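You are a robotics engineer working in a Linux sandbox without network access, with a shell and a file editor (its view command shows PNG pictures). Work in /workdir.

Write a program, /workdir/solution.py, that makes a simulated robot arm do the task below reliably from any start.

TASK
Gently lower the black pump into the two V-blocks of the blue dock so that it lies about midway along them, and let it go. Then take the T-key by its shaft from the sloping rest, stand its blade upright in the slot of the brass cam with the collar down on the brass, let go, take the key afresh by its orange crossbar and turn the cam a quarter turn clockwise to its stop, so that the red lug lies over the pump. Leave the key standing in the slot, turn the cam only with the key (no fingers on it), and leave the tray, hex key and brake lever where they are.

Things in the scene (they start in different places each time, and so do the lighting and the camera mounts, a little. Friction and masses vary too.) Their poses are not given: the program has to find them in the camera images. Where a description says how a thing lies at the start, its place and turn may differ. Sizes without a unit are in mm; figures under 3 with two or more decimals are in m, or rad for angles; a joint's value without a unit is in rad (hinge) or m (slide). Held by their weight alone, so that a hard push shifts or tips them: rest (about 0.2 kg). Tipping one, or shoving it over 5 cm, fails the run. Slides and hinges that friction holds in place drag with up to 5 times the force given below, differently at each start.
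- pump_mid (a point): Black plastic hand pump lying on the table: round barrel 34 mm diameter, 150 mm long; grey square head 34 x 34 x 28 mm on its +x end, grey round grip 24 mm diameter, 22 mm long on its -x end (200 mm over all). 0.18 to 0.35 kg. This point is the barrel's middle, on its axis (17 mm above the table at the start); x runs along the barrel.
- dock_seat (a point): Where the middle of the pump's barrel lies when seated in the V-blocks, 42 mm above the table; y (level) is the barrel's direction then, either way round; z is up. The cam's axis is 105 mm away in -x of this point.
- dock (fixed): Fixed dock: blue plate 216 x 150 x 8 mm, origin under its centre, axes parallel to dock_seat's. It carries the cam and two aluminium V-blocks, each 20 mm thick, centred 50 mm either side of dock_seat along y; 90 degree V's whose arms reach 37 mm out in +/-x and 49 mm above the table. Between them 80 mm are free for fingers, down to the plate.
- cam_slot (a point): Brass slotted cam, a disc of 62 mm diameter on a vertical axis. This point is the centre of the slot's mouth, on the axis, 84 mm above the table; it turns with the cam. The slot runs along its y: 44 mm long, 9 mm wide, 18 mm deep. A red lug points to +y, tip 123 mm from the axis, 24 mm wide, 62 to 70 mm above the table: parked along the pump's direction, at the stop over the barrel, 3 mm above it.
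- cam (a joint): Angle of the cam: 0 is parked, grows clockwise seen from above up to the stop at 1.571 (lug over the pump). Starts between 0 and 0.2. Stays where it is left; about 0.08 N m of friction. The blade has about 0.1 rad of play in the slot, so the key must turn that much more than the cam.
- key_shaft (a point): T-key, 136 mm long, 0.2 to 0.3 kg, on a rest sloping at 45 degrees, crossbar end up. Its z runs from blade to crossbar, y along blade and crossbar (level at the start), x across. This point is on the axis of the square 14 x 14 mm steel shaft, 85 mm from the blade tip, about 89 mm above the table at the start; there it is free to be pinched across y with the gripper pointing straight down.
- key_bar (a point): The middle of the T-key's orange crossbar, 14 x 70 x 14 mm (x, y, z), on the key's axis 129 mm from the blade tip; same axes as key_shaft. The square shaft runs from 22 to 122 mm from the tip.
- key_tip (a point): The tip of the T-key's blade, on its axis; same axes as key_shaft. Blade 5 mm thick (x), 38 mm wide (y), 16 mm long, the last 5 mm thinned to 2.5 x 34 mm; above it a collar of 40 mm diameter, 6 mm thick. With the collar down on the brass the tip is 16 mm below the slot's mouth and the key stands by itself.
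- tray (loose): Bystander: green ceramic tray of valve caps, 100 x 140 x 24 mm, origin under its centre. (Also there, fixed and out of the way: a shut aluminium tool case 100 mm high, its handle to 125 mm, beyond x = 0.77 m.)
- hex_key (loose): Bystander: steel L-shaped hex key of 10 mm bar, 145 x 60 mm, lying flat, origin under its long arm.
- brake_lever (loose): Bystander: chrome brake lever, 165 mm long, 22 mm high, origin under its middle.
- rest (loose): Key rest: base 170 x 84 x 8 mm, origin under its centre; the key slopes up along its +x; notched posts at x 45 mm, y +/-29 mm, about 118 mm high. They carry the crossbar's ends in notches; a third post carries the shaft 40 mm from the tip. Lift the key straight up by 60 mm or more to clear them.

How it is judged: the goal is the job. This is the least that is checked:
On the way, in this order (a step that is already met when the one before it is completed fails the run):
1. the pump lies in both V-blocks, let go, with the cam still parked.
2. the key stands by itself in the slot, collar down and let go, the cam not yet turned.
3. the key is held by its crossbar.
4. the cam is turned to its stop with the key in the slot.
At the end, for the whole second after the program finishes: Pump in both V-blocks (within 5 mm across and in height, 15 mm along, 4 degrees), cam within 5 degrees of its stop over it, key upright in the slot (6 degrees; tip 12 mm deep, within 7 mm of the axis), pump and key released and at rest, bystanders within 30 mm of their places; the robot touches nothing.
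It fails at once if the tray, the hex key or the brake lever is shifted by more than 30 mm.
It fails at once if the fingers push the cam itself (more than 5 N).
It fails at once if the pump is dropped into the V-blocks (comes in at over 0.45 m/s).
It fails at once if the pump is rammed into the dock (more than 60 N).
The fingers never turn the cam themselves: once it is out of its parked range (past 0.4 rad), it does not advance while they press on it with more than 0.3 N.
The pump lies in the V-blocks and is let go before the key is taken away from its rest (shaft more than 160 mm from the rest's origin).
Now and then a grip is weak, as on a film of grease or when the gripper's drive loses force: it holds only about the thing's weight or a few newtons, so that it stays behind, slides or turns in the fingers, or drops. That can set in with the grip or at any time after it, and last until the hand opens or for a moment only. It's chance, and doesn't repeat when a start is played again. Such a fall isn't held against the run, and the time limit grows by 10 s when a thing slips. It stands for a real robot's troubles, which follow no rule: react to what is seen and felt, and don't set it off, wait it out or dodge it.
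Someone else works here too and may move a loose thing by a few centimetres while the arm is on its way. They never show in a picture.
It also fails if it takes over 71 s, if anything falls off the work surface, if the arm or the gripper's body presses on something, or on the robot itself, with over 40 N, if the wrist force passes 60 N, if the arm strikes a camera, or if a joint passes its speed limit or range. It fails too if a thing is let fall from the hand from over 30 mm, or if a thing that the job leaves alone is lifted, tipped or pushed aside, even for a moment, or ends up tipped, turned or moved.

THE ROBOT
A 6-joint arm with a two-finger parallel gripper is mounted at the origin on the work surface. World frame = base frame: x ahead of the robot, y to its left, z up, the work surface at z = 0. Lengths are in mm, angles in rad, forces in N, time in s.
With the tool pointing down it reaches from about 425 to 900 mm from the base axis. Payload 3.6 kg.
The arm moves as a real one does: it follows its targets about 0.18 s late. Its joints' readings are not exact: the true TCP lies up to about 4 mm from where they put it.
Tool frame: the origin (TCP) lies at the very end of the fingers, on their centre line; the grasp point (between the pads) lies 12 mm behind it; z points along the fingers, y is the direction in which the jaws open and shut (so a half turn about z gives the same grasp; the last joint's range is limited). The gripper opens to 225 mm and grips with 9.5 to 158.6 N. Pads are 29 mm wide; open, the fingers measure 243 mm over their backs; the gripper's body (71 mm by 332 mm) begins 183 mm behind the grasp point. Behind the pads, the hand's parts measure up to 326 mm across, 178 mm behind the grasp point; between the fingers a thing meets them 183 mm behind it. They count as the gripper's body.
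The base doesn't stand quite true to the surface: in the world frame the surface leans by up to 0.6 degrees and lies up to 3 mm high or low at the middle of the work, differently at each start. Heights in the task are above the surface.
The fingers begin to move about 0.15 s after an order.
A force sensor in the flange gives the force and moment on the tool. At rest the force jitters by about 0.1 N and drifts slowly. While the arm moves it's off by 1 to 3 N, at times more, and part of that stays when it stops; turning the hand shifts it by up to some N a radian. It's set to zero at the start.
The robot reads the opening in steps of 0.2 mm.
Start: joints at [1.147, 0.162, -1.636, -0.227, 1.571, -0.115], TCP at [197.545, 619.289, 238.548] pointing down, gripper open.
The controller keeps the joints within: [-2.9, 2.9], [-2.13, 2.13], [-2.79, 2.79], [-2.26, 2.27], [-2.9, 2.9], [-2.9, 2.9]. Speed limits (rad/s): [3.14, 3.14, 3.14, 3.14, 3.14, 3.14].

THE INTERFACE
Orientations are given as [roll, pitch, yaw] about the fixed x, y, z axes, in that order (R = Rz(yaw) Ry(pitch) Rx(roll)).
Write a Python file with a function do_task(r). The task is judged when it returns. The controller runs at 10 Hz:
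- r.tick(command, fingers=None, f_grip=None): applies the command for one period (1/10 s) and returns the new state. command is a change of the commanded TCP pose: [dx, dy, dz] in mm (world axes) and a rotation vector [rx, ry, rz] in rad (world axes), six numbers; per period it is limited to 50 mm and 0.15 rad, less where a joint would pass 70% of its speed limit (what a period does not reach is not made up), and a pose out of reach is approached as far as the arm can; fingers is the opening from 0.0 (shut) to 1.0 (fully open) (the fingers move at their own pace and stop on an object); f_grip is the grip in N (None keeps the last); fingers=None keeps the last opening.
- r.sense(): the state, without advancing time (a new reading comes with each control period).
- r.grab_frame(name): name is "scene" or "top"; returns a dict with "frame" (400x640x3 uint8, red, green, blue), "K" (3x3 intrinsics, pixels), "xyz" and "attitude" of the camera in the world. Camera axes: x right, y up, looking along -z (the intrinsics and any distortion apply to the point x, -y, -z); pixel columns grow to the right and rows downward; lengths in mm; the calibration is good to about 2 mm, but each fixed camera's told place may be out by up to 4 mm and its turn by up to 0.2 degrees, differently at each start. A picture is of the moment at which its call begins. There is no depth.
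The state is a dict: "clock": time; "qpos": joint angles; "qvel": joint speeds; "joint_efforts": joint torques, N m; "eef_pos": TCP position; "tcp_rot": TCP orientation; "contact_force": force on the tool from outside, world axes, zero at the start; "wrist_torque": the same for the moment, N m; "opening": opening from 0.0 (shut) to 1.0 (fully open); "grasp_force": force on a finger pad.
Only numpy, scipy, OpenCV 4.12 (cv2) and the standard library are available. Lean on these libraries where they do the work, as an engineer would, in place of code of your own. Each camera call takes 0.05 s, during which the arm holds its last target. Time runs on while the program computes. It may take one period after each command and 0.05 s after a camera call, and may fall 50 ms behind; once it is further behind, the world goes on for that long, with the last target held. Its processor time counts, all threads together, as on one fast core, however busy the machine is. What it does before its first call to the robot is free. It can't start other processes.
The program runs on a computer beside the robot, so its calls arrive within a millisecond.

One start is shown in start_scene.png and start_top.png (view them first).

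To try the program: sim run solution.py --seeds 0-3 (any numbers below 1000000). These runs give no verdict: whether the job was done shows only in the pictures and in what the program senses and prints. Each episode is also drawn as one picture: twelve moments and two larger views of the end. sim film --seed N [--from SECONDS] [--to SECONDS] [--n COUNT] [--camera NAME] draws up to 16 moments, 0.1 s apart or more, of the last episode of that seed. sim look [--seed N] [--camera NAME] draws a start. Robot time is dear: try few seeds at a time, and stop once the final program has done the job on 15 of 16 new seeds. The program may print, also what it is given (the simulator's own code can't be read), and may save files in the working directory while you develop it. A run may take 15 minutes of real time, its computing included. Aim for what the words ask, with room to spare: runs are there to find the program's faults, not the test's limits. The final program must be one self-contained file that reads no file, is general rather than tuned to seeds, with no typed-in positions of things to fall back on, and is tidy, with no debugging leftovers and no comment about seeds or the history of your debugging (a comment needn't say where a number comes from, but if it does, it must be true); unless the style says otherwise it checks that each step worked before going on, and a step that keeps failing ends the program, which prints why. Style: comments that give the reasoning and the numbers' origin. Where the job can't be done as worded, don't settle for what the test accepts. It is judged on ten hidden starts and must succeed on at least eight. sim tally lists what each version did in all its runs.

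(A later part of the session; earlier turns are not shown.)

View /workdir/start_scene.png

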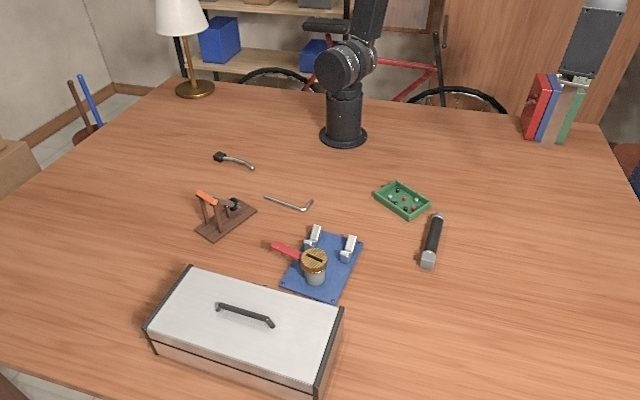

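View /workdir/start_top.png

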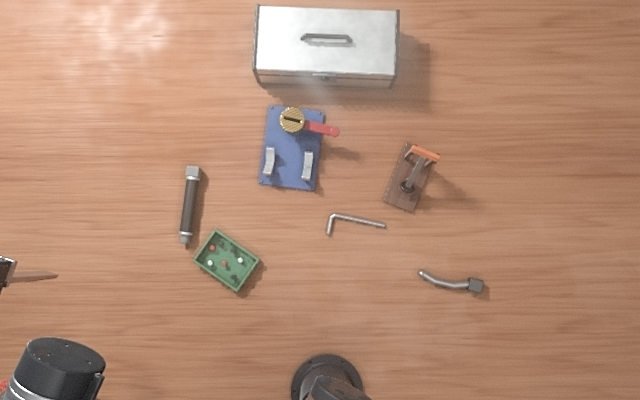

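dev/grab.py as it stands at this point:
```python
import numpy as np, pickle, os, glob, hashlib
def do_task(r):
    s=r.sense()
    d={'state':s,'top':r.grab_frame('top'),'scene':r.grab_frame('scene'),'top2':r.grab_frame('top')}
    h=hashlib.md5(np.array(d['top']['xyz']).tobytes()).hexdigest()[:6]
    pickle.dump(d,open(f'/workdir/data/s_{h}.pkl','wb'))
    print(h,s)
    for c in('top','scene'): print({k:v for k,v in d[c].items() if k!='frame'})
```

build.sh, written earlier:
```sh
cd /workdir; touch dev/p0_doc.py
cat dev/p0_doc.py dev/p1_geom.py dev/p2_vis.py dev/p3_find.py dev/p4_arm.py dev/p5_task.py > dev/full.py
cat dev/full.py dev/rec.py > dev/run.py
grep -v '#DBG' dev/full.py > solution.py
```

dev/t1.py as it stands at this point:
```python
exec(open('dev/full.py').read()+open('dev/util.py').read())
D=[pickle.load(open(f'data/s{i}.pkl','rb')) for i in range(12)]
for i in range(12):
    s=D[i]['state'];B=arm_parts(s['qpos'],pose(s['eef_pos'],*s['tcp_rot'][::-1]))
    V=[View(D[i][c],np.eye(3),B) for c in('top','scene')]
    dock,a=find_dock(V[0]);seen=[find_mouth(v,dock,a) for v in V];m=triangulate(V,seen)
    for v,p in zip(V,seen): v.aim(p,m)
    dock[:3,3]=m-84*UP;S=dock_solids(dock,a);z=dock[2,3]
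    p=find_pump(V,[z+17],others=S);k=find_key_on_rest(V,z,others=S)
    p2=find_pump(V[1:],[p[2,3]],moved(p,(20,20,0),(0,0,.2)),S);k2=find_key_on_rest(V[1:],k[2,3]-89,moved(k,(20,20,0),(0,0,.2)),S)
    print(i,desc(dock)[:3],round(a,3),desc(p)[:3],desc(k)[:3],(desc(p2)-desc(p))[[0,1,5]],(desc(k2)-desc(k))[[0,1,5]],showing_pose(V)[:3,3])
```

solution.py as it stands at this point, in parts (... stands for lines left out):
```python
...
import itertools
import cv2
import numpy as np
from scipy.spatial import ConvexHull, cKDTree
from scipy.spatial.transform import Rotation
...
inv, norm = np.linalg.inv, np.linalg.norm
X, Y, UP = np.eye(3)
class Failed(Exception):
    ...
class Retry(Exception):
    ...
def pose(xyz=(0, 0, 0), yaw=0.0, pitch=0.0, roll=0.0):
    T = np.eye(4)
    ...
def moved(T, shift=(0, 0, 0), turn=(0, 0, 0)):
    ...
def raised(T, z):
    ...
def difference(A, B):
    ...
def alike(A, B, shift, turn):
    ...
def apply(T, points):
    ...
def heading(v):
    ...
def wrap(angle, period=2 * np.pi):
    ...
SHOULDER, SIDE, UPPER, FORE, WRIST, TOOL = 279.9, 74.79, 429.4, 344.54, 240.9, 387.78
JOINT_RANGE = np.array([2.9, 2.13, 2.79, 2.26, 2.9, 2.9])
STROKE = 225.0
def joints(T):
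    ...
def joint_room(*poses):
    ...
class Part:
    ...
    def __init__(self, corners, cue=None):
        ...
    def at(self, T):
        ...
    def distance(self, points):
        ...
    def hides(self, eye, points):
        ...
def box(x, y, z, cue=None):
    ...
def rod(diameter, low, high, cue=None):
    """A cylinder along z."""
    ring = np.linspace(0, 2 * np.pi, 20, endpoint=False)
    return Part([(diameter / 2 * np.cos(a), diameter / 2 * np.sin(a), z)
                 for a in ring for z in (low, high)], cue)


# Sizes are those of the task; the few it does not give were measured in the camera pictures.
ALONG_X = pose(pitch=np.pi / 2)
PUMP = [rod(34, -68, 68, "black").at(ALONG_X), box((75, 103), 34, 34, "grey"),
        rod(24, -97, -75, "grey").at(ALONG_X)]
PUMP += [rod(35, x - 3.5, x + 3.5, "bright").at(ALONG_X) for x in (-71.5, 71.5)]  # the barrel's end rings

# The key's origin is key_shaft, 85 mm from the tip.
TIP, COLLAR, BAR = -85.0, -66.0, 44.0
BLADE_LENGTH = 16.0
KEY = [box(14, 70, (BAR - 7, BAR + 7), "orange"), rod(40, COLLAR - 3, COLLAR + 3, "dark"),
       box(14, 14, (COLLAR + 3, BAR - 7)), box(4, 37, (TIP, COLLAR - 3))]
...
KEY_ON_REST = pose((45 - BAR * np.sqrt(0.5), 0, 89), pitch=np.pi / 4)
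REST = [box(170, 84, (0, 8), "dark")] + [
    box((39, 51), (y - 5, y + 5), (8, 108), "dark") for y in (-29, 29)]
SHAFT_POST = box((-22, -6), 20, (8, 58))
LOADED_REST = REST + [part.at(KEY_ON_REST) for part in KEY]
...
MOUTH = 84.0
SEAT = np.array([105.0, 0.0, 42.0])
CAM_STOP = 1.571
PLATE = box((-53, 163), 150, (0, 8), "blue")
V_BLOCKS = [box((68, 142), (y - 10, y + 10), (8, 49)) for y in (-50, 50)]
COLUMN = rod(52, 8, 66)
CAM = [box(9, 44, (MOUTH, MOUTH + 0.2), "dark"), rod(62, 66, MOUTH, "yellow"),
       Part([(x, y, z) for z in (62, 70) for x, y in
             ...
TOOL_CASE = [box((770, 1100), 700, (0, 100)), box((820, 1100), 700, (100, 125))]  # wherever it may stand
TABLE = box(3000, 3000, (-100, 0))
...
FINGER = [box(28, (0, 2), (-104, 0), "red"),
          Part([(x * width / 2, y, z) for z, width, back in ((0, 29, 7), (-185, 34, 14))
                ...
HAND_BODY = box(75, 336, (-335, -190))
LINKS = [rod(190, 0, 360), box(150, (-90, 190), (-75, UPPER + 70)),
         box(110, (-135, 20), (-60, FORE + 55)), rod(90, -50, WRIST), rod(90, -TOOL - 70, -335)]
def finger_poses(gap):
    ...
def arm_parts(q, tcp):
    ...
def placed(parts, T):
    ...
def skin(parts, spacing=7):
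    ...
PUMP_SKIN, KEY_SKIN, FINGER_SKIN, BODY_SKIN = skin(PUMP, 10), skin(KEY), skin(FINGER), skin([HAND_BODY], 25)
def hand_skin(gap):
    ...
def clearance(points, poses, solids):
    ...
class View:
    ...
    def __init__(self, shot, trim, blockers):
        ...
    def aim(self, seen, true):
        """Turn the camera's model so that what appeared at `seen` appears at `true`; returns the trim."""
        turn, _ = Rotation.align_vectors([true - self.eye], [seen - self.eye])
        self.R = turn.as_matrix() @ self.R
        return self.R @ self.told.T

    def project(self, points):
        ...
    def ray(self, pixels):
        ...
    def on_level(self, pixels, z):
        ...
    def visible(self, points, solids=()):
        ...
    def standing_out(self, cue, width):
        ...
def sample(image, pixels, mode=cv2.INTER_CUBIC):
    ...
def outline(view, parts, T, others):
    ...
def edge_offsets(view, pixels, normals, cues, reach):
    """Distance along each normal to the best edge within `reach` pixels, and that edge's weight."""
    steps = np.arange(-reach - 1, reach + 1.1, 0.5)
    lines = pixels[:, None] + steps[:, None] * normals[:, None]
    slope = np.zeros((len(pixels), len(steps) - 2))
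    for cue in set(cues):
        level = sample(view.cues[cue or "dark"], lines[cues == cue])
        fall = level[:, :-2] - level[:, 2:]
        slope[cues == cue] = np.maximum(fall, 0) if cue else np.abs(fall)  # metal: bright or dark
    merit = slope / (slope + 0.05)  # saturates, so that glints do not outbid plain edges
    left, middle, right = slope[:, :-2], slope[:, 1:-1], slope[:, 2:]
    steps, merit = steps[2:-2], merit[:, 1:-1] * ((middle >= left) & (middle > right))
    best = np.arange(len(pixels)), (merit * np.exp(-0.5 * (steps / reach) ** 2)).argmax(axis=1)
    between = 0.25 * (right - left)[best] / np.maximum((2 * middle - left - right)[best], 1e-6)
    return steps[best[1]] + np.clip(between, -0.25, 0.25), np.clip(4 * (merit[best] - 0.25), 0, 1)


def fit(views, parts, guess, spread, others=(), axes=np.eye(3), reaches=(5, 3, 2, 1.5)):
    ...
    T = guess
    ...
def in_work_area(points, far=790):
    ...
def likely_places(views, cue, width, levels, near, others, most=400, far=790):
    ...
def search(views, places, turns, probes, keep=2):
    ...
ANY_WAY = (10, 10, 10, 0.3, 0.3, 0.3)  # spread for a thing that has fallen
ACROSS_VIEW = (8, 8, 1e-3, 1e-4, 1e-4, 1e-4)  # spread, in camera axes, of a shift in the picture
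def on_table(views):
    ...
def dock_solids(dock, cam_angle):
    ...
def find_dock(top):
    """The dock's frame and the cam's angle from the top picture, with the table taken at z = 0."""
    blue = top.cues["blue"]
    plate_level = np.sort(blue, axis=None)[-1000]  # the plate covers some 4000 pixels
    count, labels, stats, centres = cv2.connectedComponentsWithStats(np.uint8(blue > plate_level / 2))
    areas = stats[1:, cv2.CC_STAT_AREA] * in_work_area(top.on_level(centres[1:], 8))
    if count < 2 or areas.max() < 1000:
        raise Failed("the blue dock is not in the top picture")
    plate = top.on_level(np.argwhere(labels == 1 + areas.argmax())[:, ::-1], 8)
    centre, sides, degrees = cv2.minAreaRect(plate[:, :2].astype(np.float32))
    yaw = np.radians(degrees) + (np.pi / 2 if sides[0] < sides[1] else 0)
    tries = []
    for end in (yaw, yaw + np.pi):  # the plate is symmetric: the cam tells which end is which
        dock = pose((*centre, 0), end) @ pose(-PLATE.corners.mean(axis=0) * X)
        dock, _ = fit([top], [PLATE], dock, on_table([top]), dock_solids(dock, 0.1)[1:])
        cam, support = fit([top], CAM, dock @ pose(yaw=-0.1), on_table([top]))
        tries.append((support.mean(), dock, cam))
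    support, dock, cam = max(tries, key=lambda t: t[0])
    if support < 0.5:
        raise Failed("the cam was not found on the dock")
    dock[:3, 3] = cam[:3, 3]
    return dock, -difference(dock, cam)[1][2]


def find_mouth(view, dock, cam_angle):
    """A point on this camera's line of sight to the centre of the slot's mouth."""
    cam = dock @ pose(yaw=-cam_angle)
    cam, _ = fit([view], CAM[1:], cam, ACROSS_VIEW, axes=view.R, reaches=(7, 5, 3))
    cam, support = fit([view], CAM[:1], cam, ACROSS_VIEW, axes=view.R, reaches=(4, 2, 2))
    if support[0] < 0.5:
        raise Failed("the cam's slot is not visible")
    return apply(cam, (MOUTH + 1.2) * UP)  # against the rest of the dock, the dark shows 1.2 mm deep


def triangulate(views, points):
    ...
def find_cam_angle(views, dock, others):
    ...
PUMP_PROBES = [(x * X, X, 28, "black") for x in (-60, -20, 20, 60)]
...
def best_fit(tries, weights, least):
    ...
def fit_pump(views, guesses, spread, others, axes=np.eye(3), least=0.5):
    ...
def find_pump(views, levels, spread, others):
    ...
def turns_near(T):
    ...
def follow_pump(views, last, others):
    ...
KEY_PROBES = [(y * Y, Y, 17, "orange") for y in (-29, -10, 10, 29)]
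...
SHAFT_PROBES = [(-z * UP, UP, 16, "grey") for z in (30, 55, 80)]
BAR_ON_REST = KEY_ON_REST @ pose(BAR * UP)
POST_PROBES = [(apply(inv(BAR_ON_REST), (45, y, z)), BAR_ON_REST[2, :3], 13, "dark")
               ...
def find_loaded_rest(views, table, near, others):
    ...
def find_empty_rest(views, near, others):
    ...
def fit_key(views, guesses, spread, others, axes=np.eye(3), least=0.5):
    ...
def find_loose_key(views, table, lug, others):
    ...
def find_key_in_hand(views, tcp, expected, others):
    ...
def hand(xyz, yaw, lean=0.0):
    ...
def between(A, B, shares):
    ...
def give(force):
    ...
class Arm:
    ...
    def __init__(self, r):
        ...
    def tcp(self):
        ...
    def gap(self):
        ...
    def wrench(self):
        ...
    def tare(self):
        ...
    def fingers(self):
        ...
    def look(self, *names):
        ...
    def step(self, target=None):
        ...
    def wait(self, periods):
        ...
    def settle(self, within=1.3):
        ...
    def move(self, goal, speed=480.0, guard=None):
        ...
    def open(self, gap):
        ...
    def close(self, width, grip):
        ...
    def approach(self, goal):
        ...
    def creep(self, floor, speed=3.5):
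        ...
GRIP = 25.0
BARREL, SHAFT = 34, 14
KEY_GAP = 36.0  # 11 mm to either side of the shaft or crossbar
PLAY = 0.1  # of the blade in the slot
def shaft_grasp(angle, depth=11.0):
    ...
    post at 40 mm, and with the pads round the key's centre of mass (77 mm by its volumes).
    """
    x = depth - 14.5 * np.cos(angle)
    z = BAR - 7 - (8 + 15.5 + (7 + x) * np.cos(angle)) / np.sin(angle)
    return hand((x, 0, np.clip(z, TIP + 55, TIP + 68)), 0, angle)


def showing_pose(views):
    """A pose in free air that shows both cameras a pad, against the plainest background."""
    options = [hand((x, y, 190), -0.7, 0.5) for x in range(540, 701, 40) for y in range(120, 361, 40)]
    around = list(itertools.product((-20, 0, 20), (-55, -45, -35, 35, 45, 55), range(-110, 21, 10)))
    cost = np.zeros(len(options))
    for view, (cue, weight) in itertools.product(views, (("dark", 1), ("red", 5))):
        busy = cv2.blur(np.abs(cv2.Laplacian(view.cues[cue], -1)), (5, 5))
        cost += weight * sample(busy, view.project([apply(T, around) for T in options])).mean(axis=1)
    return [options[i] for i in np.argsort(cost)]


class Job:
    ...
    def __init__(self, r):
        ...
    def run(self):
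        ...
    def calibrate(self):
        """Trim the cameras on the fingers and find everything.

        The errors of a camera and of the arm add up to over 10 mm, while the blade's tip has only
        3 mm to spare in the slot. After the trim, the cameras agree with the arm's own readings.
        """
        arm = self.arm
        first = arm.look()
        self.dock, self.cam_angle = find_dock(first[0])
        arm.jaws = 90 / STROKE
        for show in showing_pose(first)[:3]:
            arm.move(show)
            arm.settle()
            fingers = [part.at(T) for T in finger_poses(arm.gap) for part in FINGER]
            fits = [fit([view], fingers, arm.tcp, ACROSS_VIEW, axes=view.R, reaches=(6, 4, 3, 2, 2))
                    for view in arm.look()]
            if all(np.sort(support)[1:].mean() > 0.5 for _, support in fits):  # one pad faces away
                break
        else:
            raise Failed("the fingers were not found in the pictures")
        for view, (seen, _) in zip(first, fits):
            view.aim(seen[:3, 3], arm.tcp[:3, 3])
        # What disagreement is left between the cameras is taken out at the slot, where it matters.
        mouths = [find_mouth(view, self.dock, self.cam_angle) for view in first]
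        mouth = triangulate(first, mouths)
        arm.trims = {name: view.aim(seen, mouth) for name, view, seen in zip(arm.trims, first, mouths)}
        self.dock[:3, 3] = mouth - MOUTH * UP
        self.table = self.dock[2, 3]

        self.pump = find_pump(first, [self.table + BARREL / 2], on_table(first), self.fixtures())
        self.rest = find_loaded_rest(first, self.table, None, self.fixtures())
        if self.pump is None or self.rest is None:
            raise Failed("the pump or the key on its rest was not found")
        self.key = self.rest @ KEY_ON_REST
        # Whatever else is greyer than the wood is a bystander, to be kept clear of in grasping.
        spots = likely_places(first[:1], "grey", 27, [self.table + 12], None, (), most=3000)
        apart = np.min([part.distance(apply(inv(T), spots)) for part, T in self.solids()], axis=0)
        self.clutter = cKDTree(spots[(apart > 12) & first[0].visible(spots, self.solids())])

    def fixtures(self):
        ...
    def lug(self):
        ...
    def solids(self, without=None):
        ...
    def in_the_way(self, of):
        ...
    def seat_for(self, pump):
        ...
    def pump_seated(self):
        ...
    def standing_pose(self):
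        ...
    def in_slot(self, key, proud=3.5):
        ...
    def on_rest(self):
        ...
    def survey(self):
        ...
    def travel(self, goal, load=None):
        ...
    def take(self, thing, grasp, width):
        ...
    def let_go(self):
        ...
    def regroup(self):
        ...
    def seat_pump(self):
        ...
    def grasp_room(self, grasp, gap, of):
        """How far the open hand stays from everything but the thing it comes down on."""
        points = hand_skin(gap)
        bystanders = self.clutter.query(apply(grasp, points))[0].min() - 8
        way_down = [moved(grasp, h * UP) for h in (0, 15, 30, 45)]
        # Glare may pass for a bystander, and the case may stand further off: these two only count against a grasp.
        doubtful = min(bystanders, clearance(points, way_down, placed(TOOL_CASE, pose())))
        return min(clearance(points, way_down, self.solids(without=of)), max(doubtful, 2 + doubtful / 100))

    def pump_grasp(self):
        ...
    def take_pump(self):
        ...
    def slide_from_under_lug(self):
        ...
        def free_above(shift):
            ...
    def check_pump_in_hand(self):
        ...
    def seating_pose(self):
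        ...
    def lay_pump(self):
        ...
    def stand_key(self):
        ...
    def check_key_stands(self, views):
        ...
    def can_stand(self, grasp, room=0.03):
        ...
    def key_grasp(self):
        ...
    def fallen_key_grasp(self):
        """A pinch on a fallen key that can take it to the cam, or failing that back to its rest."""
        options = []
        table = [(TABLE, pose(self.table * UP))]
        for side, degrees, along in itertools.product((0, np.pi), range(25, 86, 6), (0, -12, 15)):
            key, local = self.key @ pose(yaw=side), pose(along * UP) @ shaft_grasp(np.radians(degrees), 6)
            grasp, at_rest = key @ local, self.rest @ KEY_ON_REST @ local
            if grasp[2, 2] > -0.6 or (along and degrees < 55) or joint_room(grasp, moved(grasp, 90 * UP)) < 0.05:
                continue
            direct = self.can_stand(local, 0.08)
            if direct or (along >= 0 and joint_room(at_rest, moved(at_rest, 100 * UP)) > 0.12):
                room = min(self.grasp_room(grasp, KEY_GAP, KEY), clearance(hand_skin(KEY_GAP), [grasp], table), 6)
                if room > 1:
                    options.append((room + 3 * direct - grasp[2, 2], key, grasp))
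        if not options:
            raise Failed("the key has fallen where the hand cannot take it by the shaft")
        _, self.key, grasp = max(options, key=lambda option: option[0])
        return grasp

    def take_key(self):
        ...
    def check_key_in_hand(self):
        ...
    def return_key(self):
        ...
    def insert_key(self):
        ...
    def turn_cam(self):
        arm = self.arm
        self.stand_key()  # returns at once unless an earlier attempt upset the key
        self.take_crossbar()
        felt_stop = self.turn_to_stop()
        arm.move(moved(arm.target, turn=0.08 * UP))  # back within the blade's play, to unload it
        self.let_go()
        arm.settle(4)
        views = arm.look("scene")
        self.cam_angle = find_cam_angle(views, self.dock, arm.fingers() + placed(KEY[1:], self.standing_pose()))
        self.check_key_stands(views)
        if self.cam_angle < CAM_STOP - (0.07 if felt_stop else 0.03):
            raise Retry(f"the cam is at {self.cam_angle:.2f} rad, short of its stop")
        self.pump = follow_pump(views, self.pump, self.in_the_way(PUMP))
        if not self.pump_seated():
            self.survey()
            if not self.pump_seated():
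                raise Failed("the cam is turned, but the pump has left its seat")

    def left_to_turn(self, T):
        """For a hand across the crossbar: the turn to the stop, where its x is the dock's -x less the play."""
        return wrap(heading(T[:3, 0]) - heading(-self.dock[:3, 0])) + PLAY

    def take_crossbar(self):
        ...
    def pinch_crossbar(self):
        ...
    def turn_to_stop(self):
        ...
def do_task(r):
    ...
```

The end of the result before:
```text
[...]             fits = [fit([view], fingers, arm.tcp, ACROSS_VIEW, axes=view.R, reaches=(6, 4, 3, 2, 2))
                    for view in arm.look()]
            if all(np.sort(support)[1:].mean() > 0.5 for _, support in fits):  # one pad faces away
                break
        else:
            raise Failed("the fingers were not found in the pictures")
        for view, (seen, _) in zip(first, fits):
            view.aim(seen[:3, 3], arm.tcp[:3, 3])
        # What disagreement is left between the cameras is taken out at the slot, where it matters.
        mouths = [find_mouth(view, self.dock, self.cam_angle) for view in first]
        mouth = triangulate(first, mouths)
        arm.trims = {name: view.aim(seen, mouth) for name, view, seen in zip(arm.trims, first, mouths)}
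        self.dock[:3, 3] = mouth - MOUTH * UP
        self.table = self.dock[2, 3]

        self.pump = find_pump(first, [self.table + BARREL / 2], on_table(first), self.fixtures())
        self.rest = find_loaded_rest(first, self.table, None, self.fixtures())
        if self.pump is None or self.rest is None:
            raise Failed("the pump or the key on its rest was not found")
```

```bash
cd /workdir; python3 - <<'E'
exec(open('dev/ed.py').read())
edit('dev/p1_geom.py',("were measured in the camera pictures.\nALONG","are estimates from the camera pictures.\nALONG"))
edit('dev/p2_vis.py',("    between = 0.25","    vertex = 0.25"),("np.clip(between,","np.clip(vertex,"),
 ("Turn the camera's model so that what appeared at `seen` appears at `true`; returns the trim.","Turn the camera's model so that its sight line to `seen` meets `true`; returns the trim."))
edit('dev/p5_task.py',("showing_pose(","showing_poses("),("A pose in free air that shows both cameras a pad, against the plainest background.","Poses in free air that show both cameras a pad, those with the plainest background first."),
("for i in np.argsort(cost)]","for i in np.argsort(cost) if joint_room(options[i]) > 0.1]"),
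("        # Glare may pass for a bystander, and the case may stand further off: these two only count against a grasp.\n","        # Glare may pass for a bystander, and the case may stand further off, so these two count\n        # against a grasp without ruling it out.\n"),
("            if grasp[2, 2] > -0.6 or (along and degrees < 55) or joint_room(grasp, moved(grasp, 90 * UP)) < 0.05:\n","            # At most 53 degrees of lean; only a steep pinch has room to shift along the shaft.\n            if (grasp[2, 2] > -0.6 or (along and degrees < 55)\n                    or joint_room(grasp, moved(grasp, 90 * UP)) < 0.05):\n"),
("room = min(self.grasp_room(grasp, KEY_GAP, KEY), clearance(hand_skin(KEY_GAP), [grasp], table), 6)","room = min(6, self.grasp_room(grasp, KEY_GAP, KEY),\n                           clearance(hand_skin(KEY_GAP), [grasp], table))"),
("        self.cam_angle = find_cam_angle(views, self.dock, arm.fingers() + placed(KEY[1:], self.standing_pose()))","        hiding = arm.fingers() + placed(KEY[1:], self.standing_pose())\n        self.cam_angle = find_cam_angle(views, self.dock, hiding)"),
("For a hand across the crossbar: the turn to the stop, where its x is the dock's -x less the play.","For a hand across the crossbar. At the stop, its x has passed the dock's -x by the play."))
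E
sh dev/build.sh; awk 'length>110{print FNR}' solution.py; sim run dev/grab.py --seeds 100-129 >/dev/null; cat > dev/t3.py <<'E'
import glob,re
src=open('dev/full.py').read()
src=re.sub(r"print\('    merit'.*","M.append(round(max(merits),2))",src); src='\n'.join(l for l in src.split('\n') if '#DBG' not in l)
src=src.replace("if all(np.sort(support)[1:].mean() > 0.5 for _, support in fits):","if True:").replace("view.aim(seen[:3, 3], arm.tcp[:3, 3])","pass").replace("    if support[0] < 0.5:","    M.append(round(support[0],2))\n    if support[0] < 0.5:").replace("    if support < 0.5:","    M.append(round(support,2))\n    if support < 0.5:")
exec(src+open('dev/util.py').read())
class Fake:
    def __init__(s,D): s.D=D
    def sense(s): return s.D['state']
    def tick(s,*a): return s.D['state']
    def grab_frame(s,n): return s.D[n]
for f in sorted(glob.glob('data/s_*.pkl')):
    M=[];j=Job(Fake(pickle.load(open(f,'rb'))))
    try:
        j.calibrate(); g,gap=j.pump_grasp(); k=j.key_grasp()
        print(f[7:13],np.array(M),desc(j.dock)[[0,1,2,5]],round(j.cam_angle,2),desc(inv(j.dock)@j.pump)[:3],desc(j.rest)[[0,1,5]],gap,desc(inv(j.pump)@g)[0],desc(inv(j.key)@k)[4],round(joint_room(k,moved(k,120*UP)),2))
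    except (Failed,Retry) as e: print(f,M,'FAIL',e)
E
OMP_NUM_THREADS=1 python3 dev/t3.py
```

```text
0012c0 [0.95 0.97 0.96 0.94 0.95] [668.9 -70.8   4.  167.8] 0.04 [ 149.8 -300.3   19.1] [ 479.5 -311.   -38.6] 64 -0.0 -36.0 0.87
047dc9 [0.97 1.   0.96 0.86 0.7 ] [680.5  15.6  -1.9 164.1] 0.1 [ 297.8 -297.7   18.4] [ 610.7 -279.    17.8] 64 0.0 -36.0 1.1
0575c4 [0.89 1.   1.   0.85 0.79] [ 525.2  -14.9    2.7 -174.8] 0.12 [-115.1 -253.3   16.2] [ 515.7 -383.8   19.6] 64 -0.0 -21.0 1.19
076e36 [0.92 1.   1.   0.92 0.79] [683.9   3.    1.2 170.2] 0.11 [ 49.3 435.5  13. ] [497.6 340.8  40.8] 64 -0.0 -36.0 0.96
079061 [0.97 1.   0.96 0.82 0.86] [705.1  27.1  -2.6 176.8] 0.0 [ 249.2 -360.3   17.5] [ 569.2 -230.7   25.6] 64 -0.0 -36.0 0.91
0b9a02 [0.88 1.   1.   0.9  0.85] [ 691.8   10.7    2.1 -166.4] 0.08 [181.4 325.5  14.9] [509.4 349.    8.5] 64 -0.0 -36.0 0.98
0cdb09 [0.9 1.  1.  0.9 0.8] [ 557.8 -115.1   -1.  -176.6] 0.06 [ 38.4 254.1  17. ] [532.1 184.8 -29.1] 64 -0.0 -28.0 0.9
1c1b2c [0.94 1.   1.   0.82 0.89] [ 591.4   41.2    4.5 -171.6] 0.15 [ -55.2 -324.9   19.7] [ 503.7 -232.6   -9.9] 64 -0.0 -32.0 0.91
1f517a [0.91 0.96 1.   0.87 0.82] [ 587.7  -47.    -8.8 -179.7] 0.13 [   6.7 -443.5   15.2] [ 563.7 -361.6    2.9] 64 0.0 -31.0 1.22
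2b3959 [0.93 1.   0.96 0.86 0.81] [671.8  29.3  -0.3 163.4] 0.16 [ 255.8 -331.3   14.7] [ 496.2 -275.5   -9. ] 64 0.0 -36.0 0.84
2deab0 [0.95 1.   0.96 0.85 0.87] [650.8 -27.8  -5.1 167.2] 0.04 [ 163.1 -261.1   16.2] [ 573.8 -288.5  -19.4] 64 -0.0 -34.0 1.12
3846c0 [0.95 1.   1.   0.89 0.85] [ 646.3  -11.2   -4.6 -171.9] 0.06 [ 95.1 376.2  17.7] [474.1 348.6  23.3] 64 -0.0 -34.0 0.95
39ea53 [0.95 1.   1.   0.91 0.78] [ 546.7   98.3   -2.6 -177.5] 0.06 [ -5.7 297.6  16.9] [492.1 262.4  11.6] 64 0.0 -26.0 1.04
3c2275 [0.97 1.   1.   0.88 0.87] [641.5 102.5   4.9 172.9] 0.02 [ 83.3 470.5  13.2] [497.3 328.4   4.3] 64 0.0 -36.0 0.92
3de580 [0.91 1.   1.   0.9  0.79] [ 699.4 -127.7    1.2  169.1] 0.01 [162.8 289.3  15.6] [438.7 349.3  29.3] 64 -0.0 -36.0 0.83
477471 [0.88 0.96 1.   0.52 0.83 0.83] [538.2 -80.4   7.1 169.3] 0.06 [ 62.4 190.1  17.8] [470.5 203.  -13. ] 64 0.0 -24.0 0.9
555cf8 [0.94 0.96 1.   0.85 0.88] [668.3  -7.2   1.4 174.2] 0.03 [  55.1 -258.    13.8] [ 478.9 -366.1    4.3] 64 -0.0 -35.0 0.92
76828d [0.92 1.   0.96 0.88 0.83] [ 609.5  -14.1    1.3 -163.5] 0.13 [-102.7 -233.9   15. ] [ 560.  -292.9   12.4] 64 -0.0 -34.0 1.03
7a6250 [0.93 1.   1.   0.86 0.84] [638.  -41.2  -5.1 169.9] 0.1 [ 169.8 -325.3   15.3] [ 528.1 -398.3  -13.4] 64 -0.0 -34.0 1.16
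819240 [0.92 0.96 1.   0.89 0.86] [666.1 -11.4   3.3 178.7] 0.09 [  75.1 -340.7   20.5] [ 572.  -275.6  -21.1] 64 0.0 -35.0 1.08
85b834 [0.96 1.   1.   0.9  0.9 ] [673.2  -5.4   8.7 174.9] 0.04 [162.5 293.4  15.7] [464.3 404.3  45.5] 64 0.0 -36.0 1.01
875b16 [0.93 1.   1.   0.9  0.85] [ 695.6   32.7   -2.7 -174.6] 0.02 [  27.3 -284.7   15.3] [ 552.9 -346.7   13.5] 64 -0.0 -36.0 1.03
8af886 [0.96 1.   1.   0.88 0.79] [ 628.4   20.1    4.8 -166. ] 0.08 [ -65.6 -253.2   19.1] [ 474.1 -204.5    9.8] 64 -0.0 -35.0 0.7
a1593c [0.9  0.96 1.   0.87 0.79] [ 676.5   10.7    1.7 -167.7] 0.02 [   5.7 -416.6   17.3] [ 499.8 -392.7   17.1] 64 -0.0 -36.0 0.95
bf489c [0.92 0.96 1.   0.89 0.78] [ 575.9  -34.4    7.7 -176.3] 0.15 [115.6 249.3  15.5] [540.2 325.6 -24.1] 64 -0.0 -29.0 1.07
c2b1a8 [0.91 1.   1.   0.87 0.84] [ 602.    53.2   -1.9 -169. ] 0.18 [214.2 325.1  19.3] [494.  337.5  -0.8] 64 0.0 -32.0 0.99
c73ffa [0.91 1.   1.   0.94 0.81] [ 636.9  -56.7   -0.8 -172.9] 0.02 [ -52.9 -211.3   16.3] [ 542.6 -383.4   -6.9] 64 -0.0 -35.0 1.14
c9c8e7 [0.9  1.   0.96 0.88 0.86] [575.  -2.  15. 180.] 0.09 [  4.9 381.6  16.9] [588.9 294.3  15.3] 64 -0.0 -30.0 1.31
cabb5f [0.95 1.   1.   0.89 0.85] [585.6  16.    3.2 175. ] 0.06 [103.7 215.3  16.1] [506.3 263.9  -9.2] 64 0.0 -31.0 0.94
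f2d479 [0.94 1.   1.   0.86 0.8 ] [ 606.8  -63.1    2.  -164.6] 0.12 [ 63.2 214.1  16.5] [525.2 236.7   8.6] 64 0.0 -35.0 0.9
```

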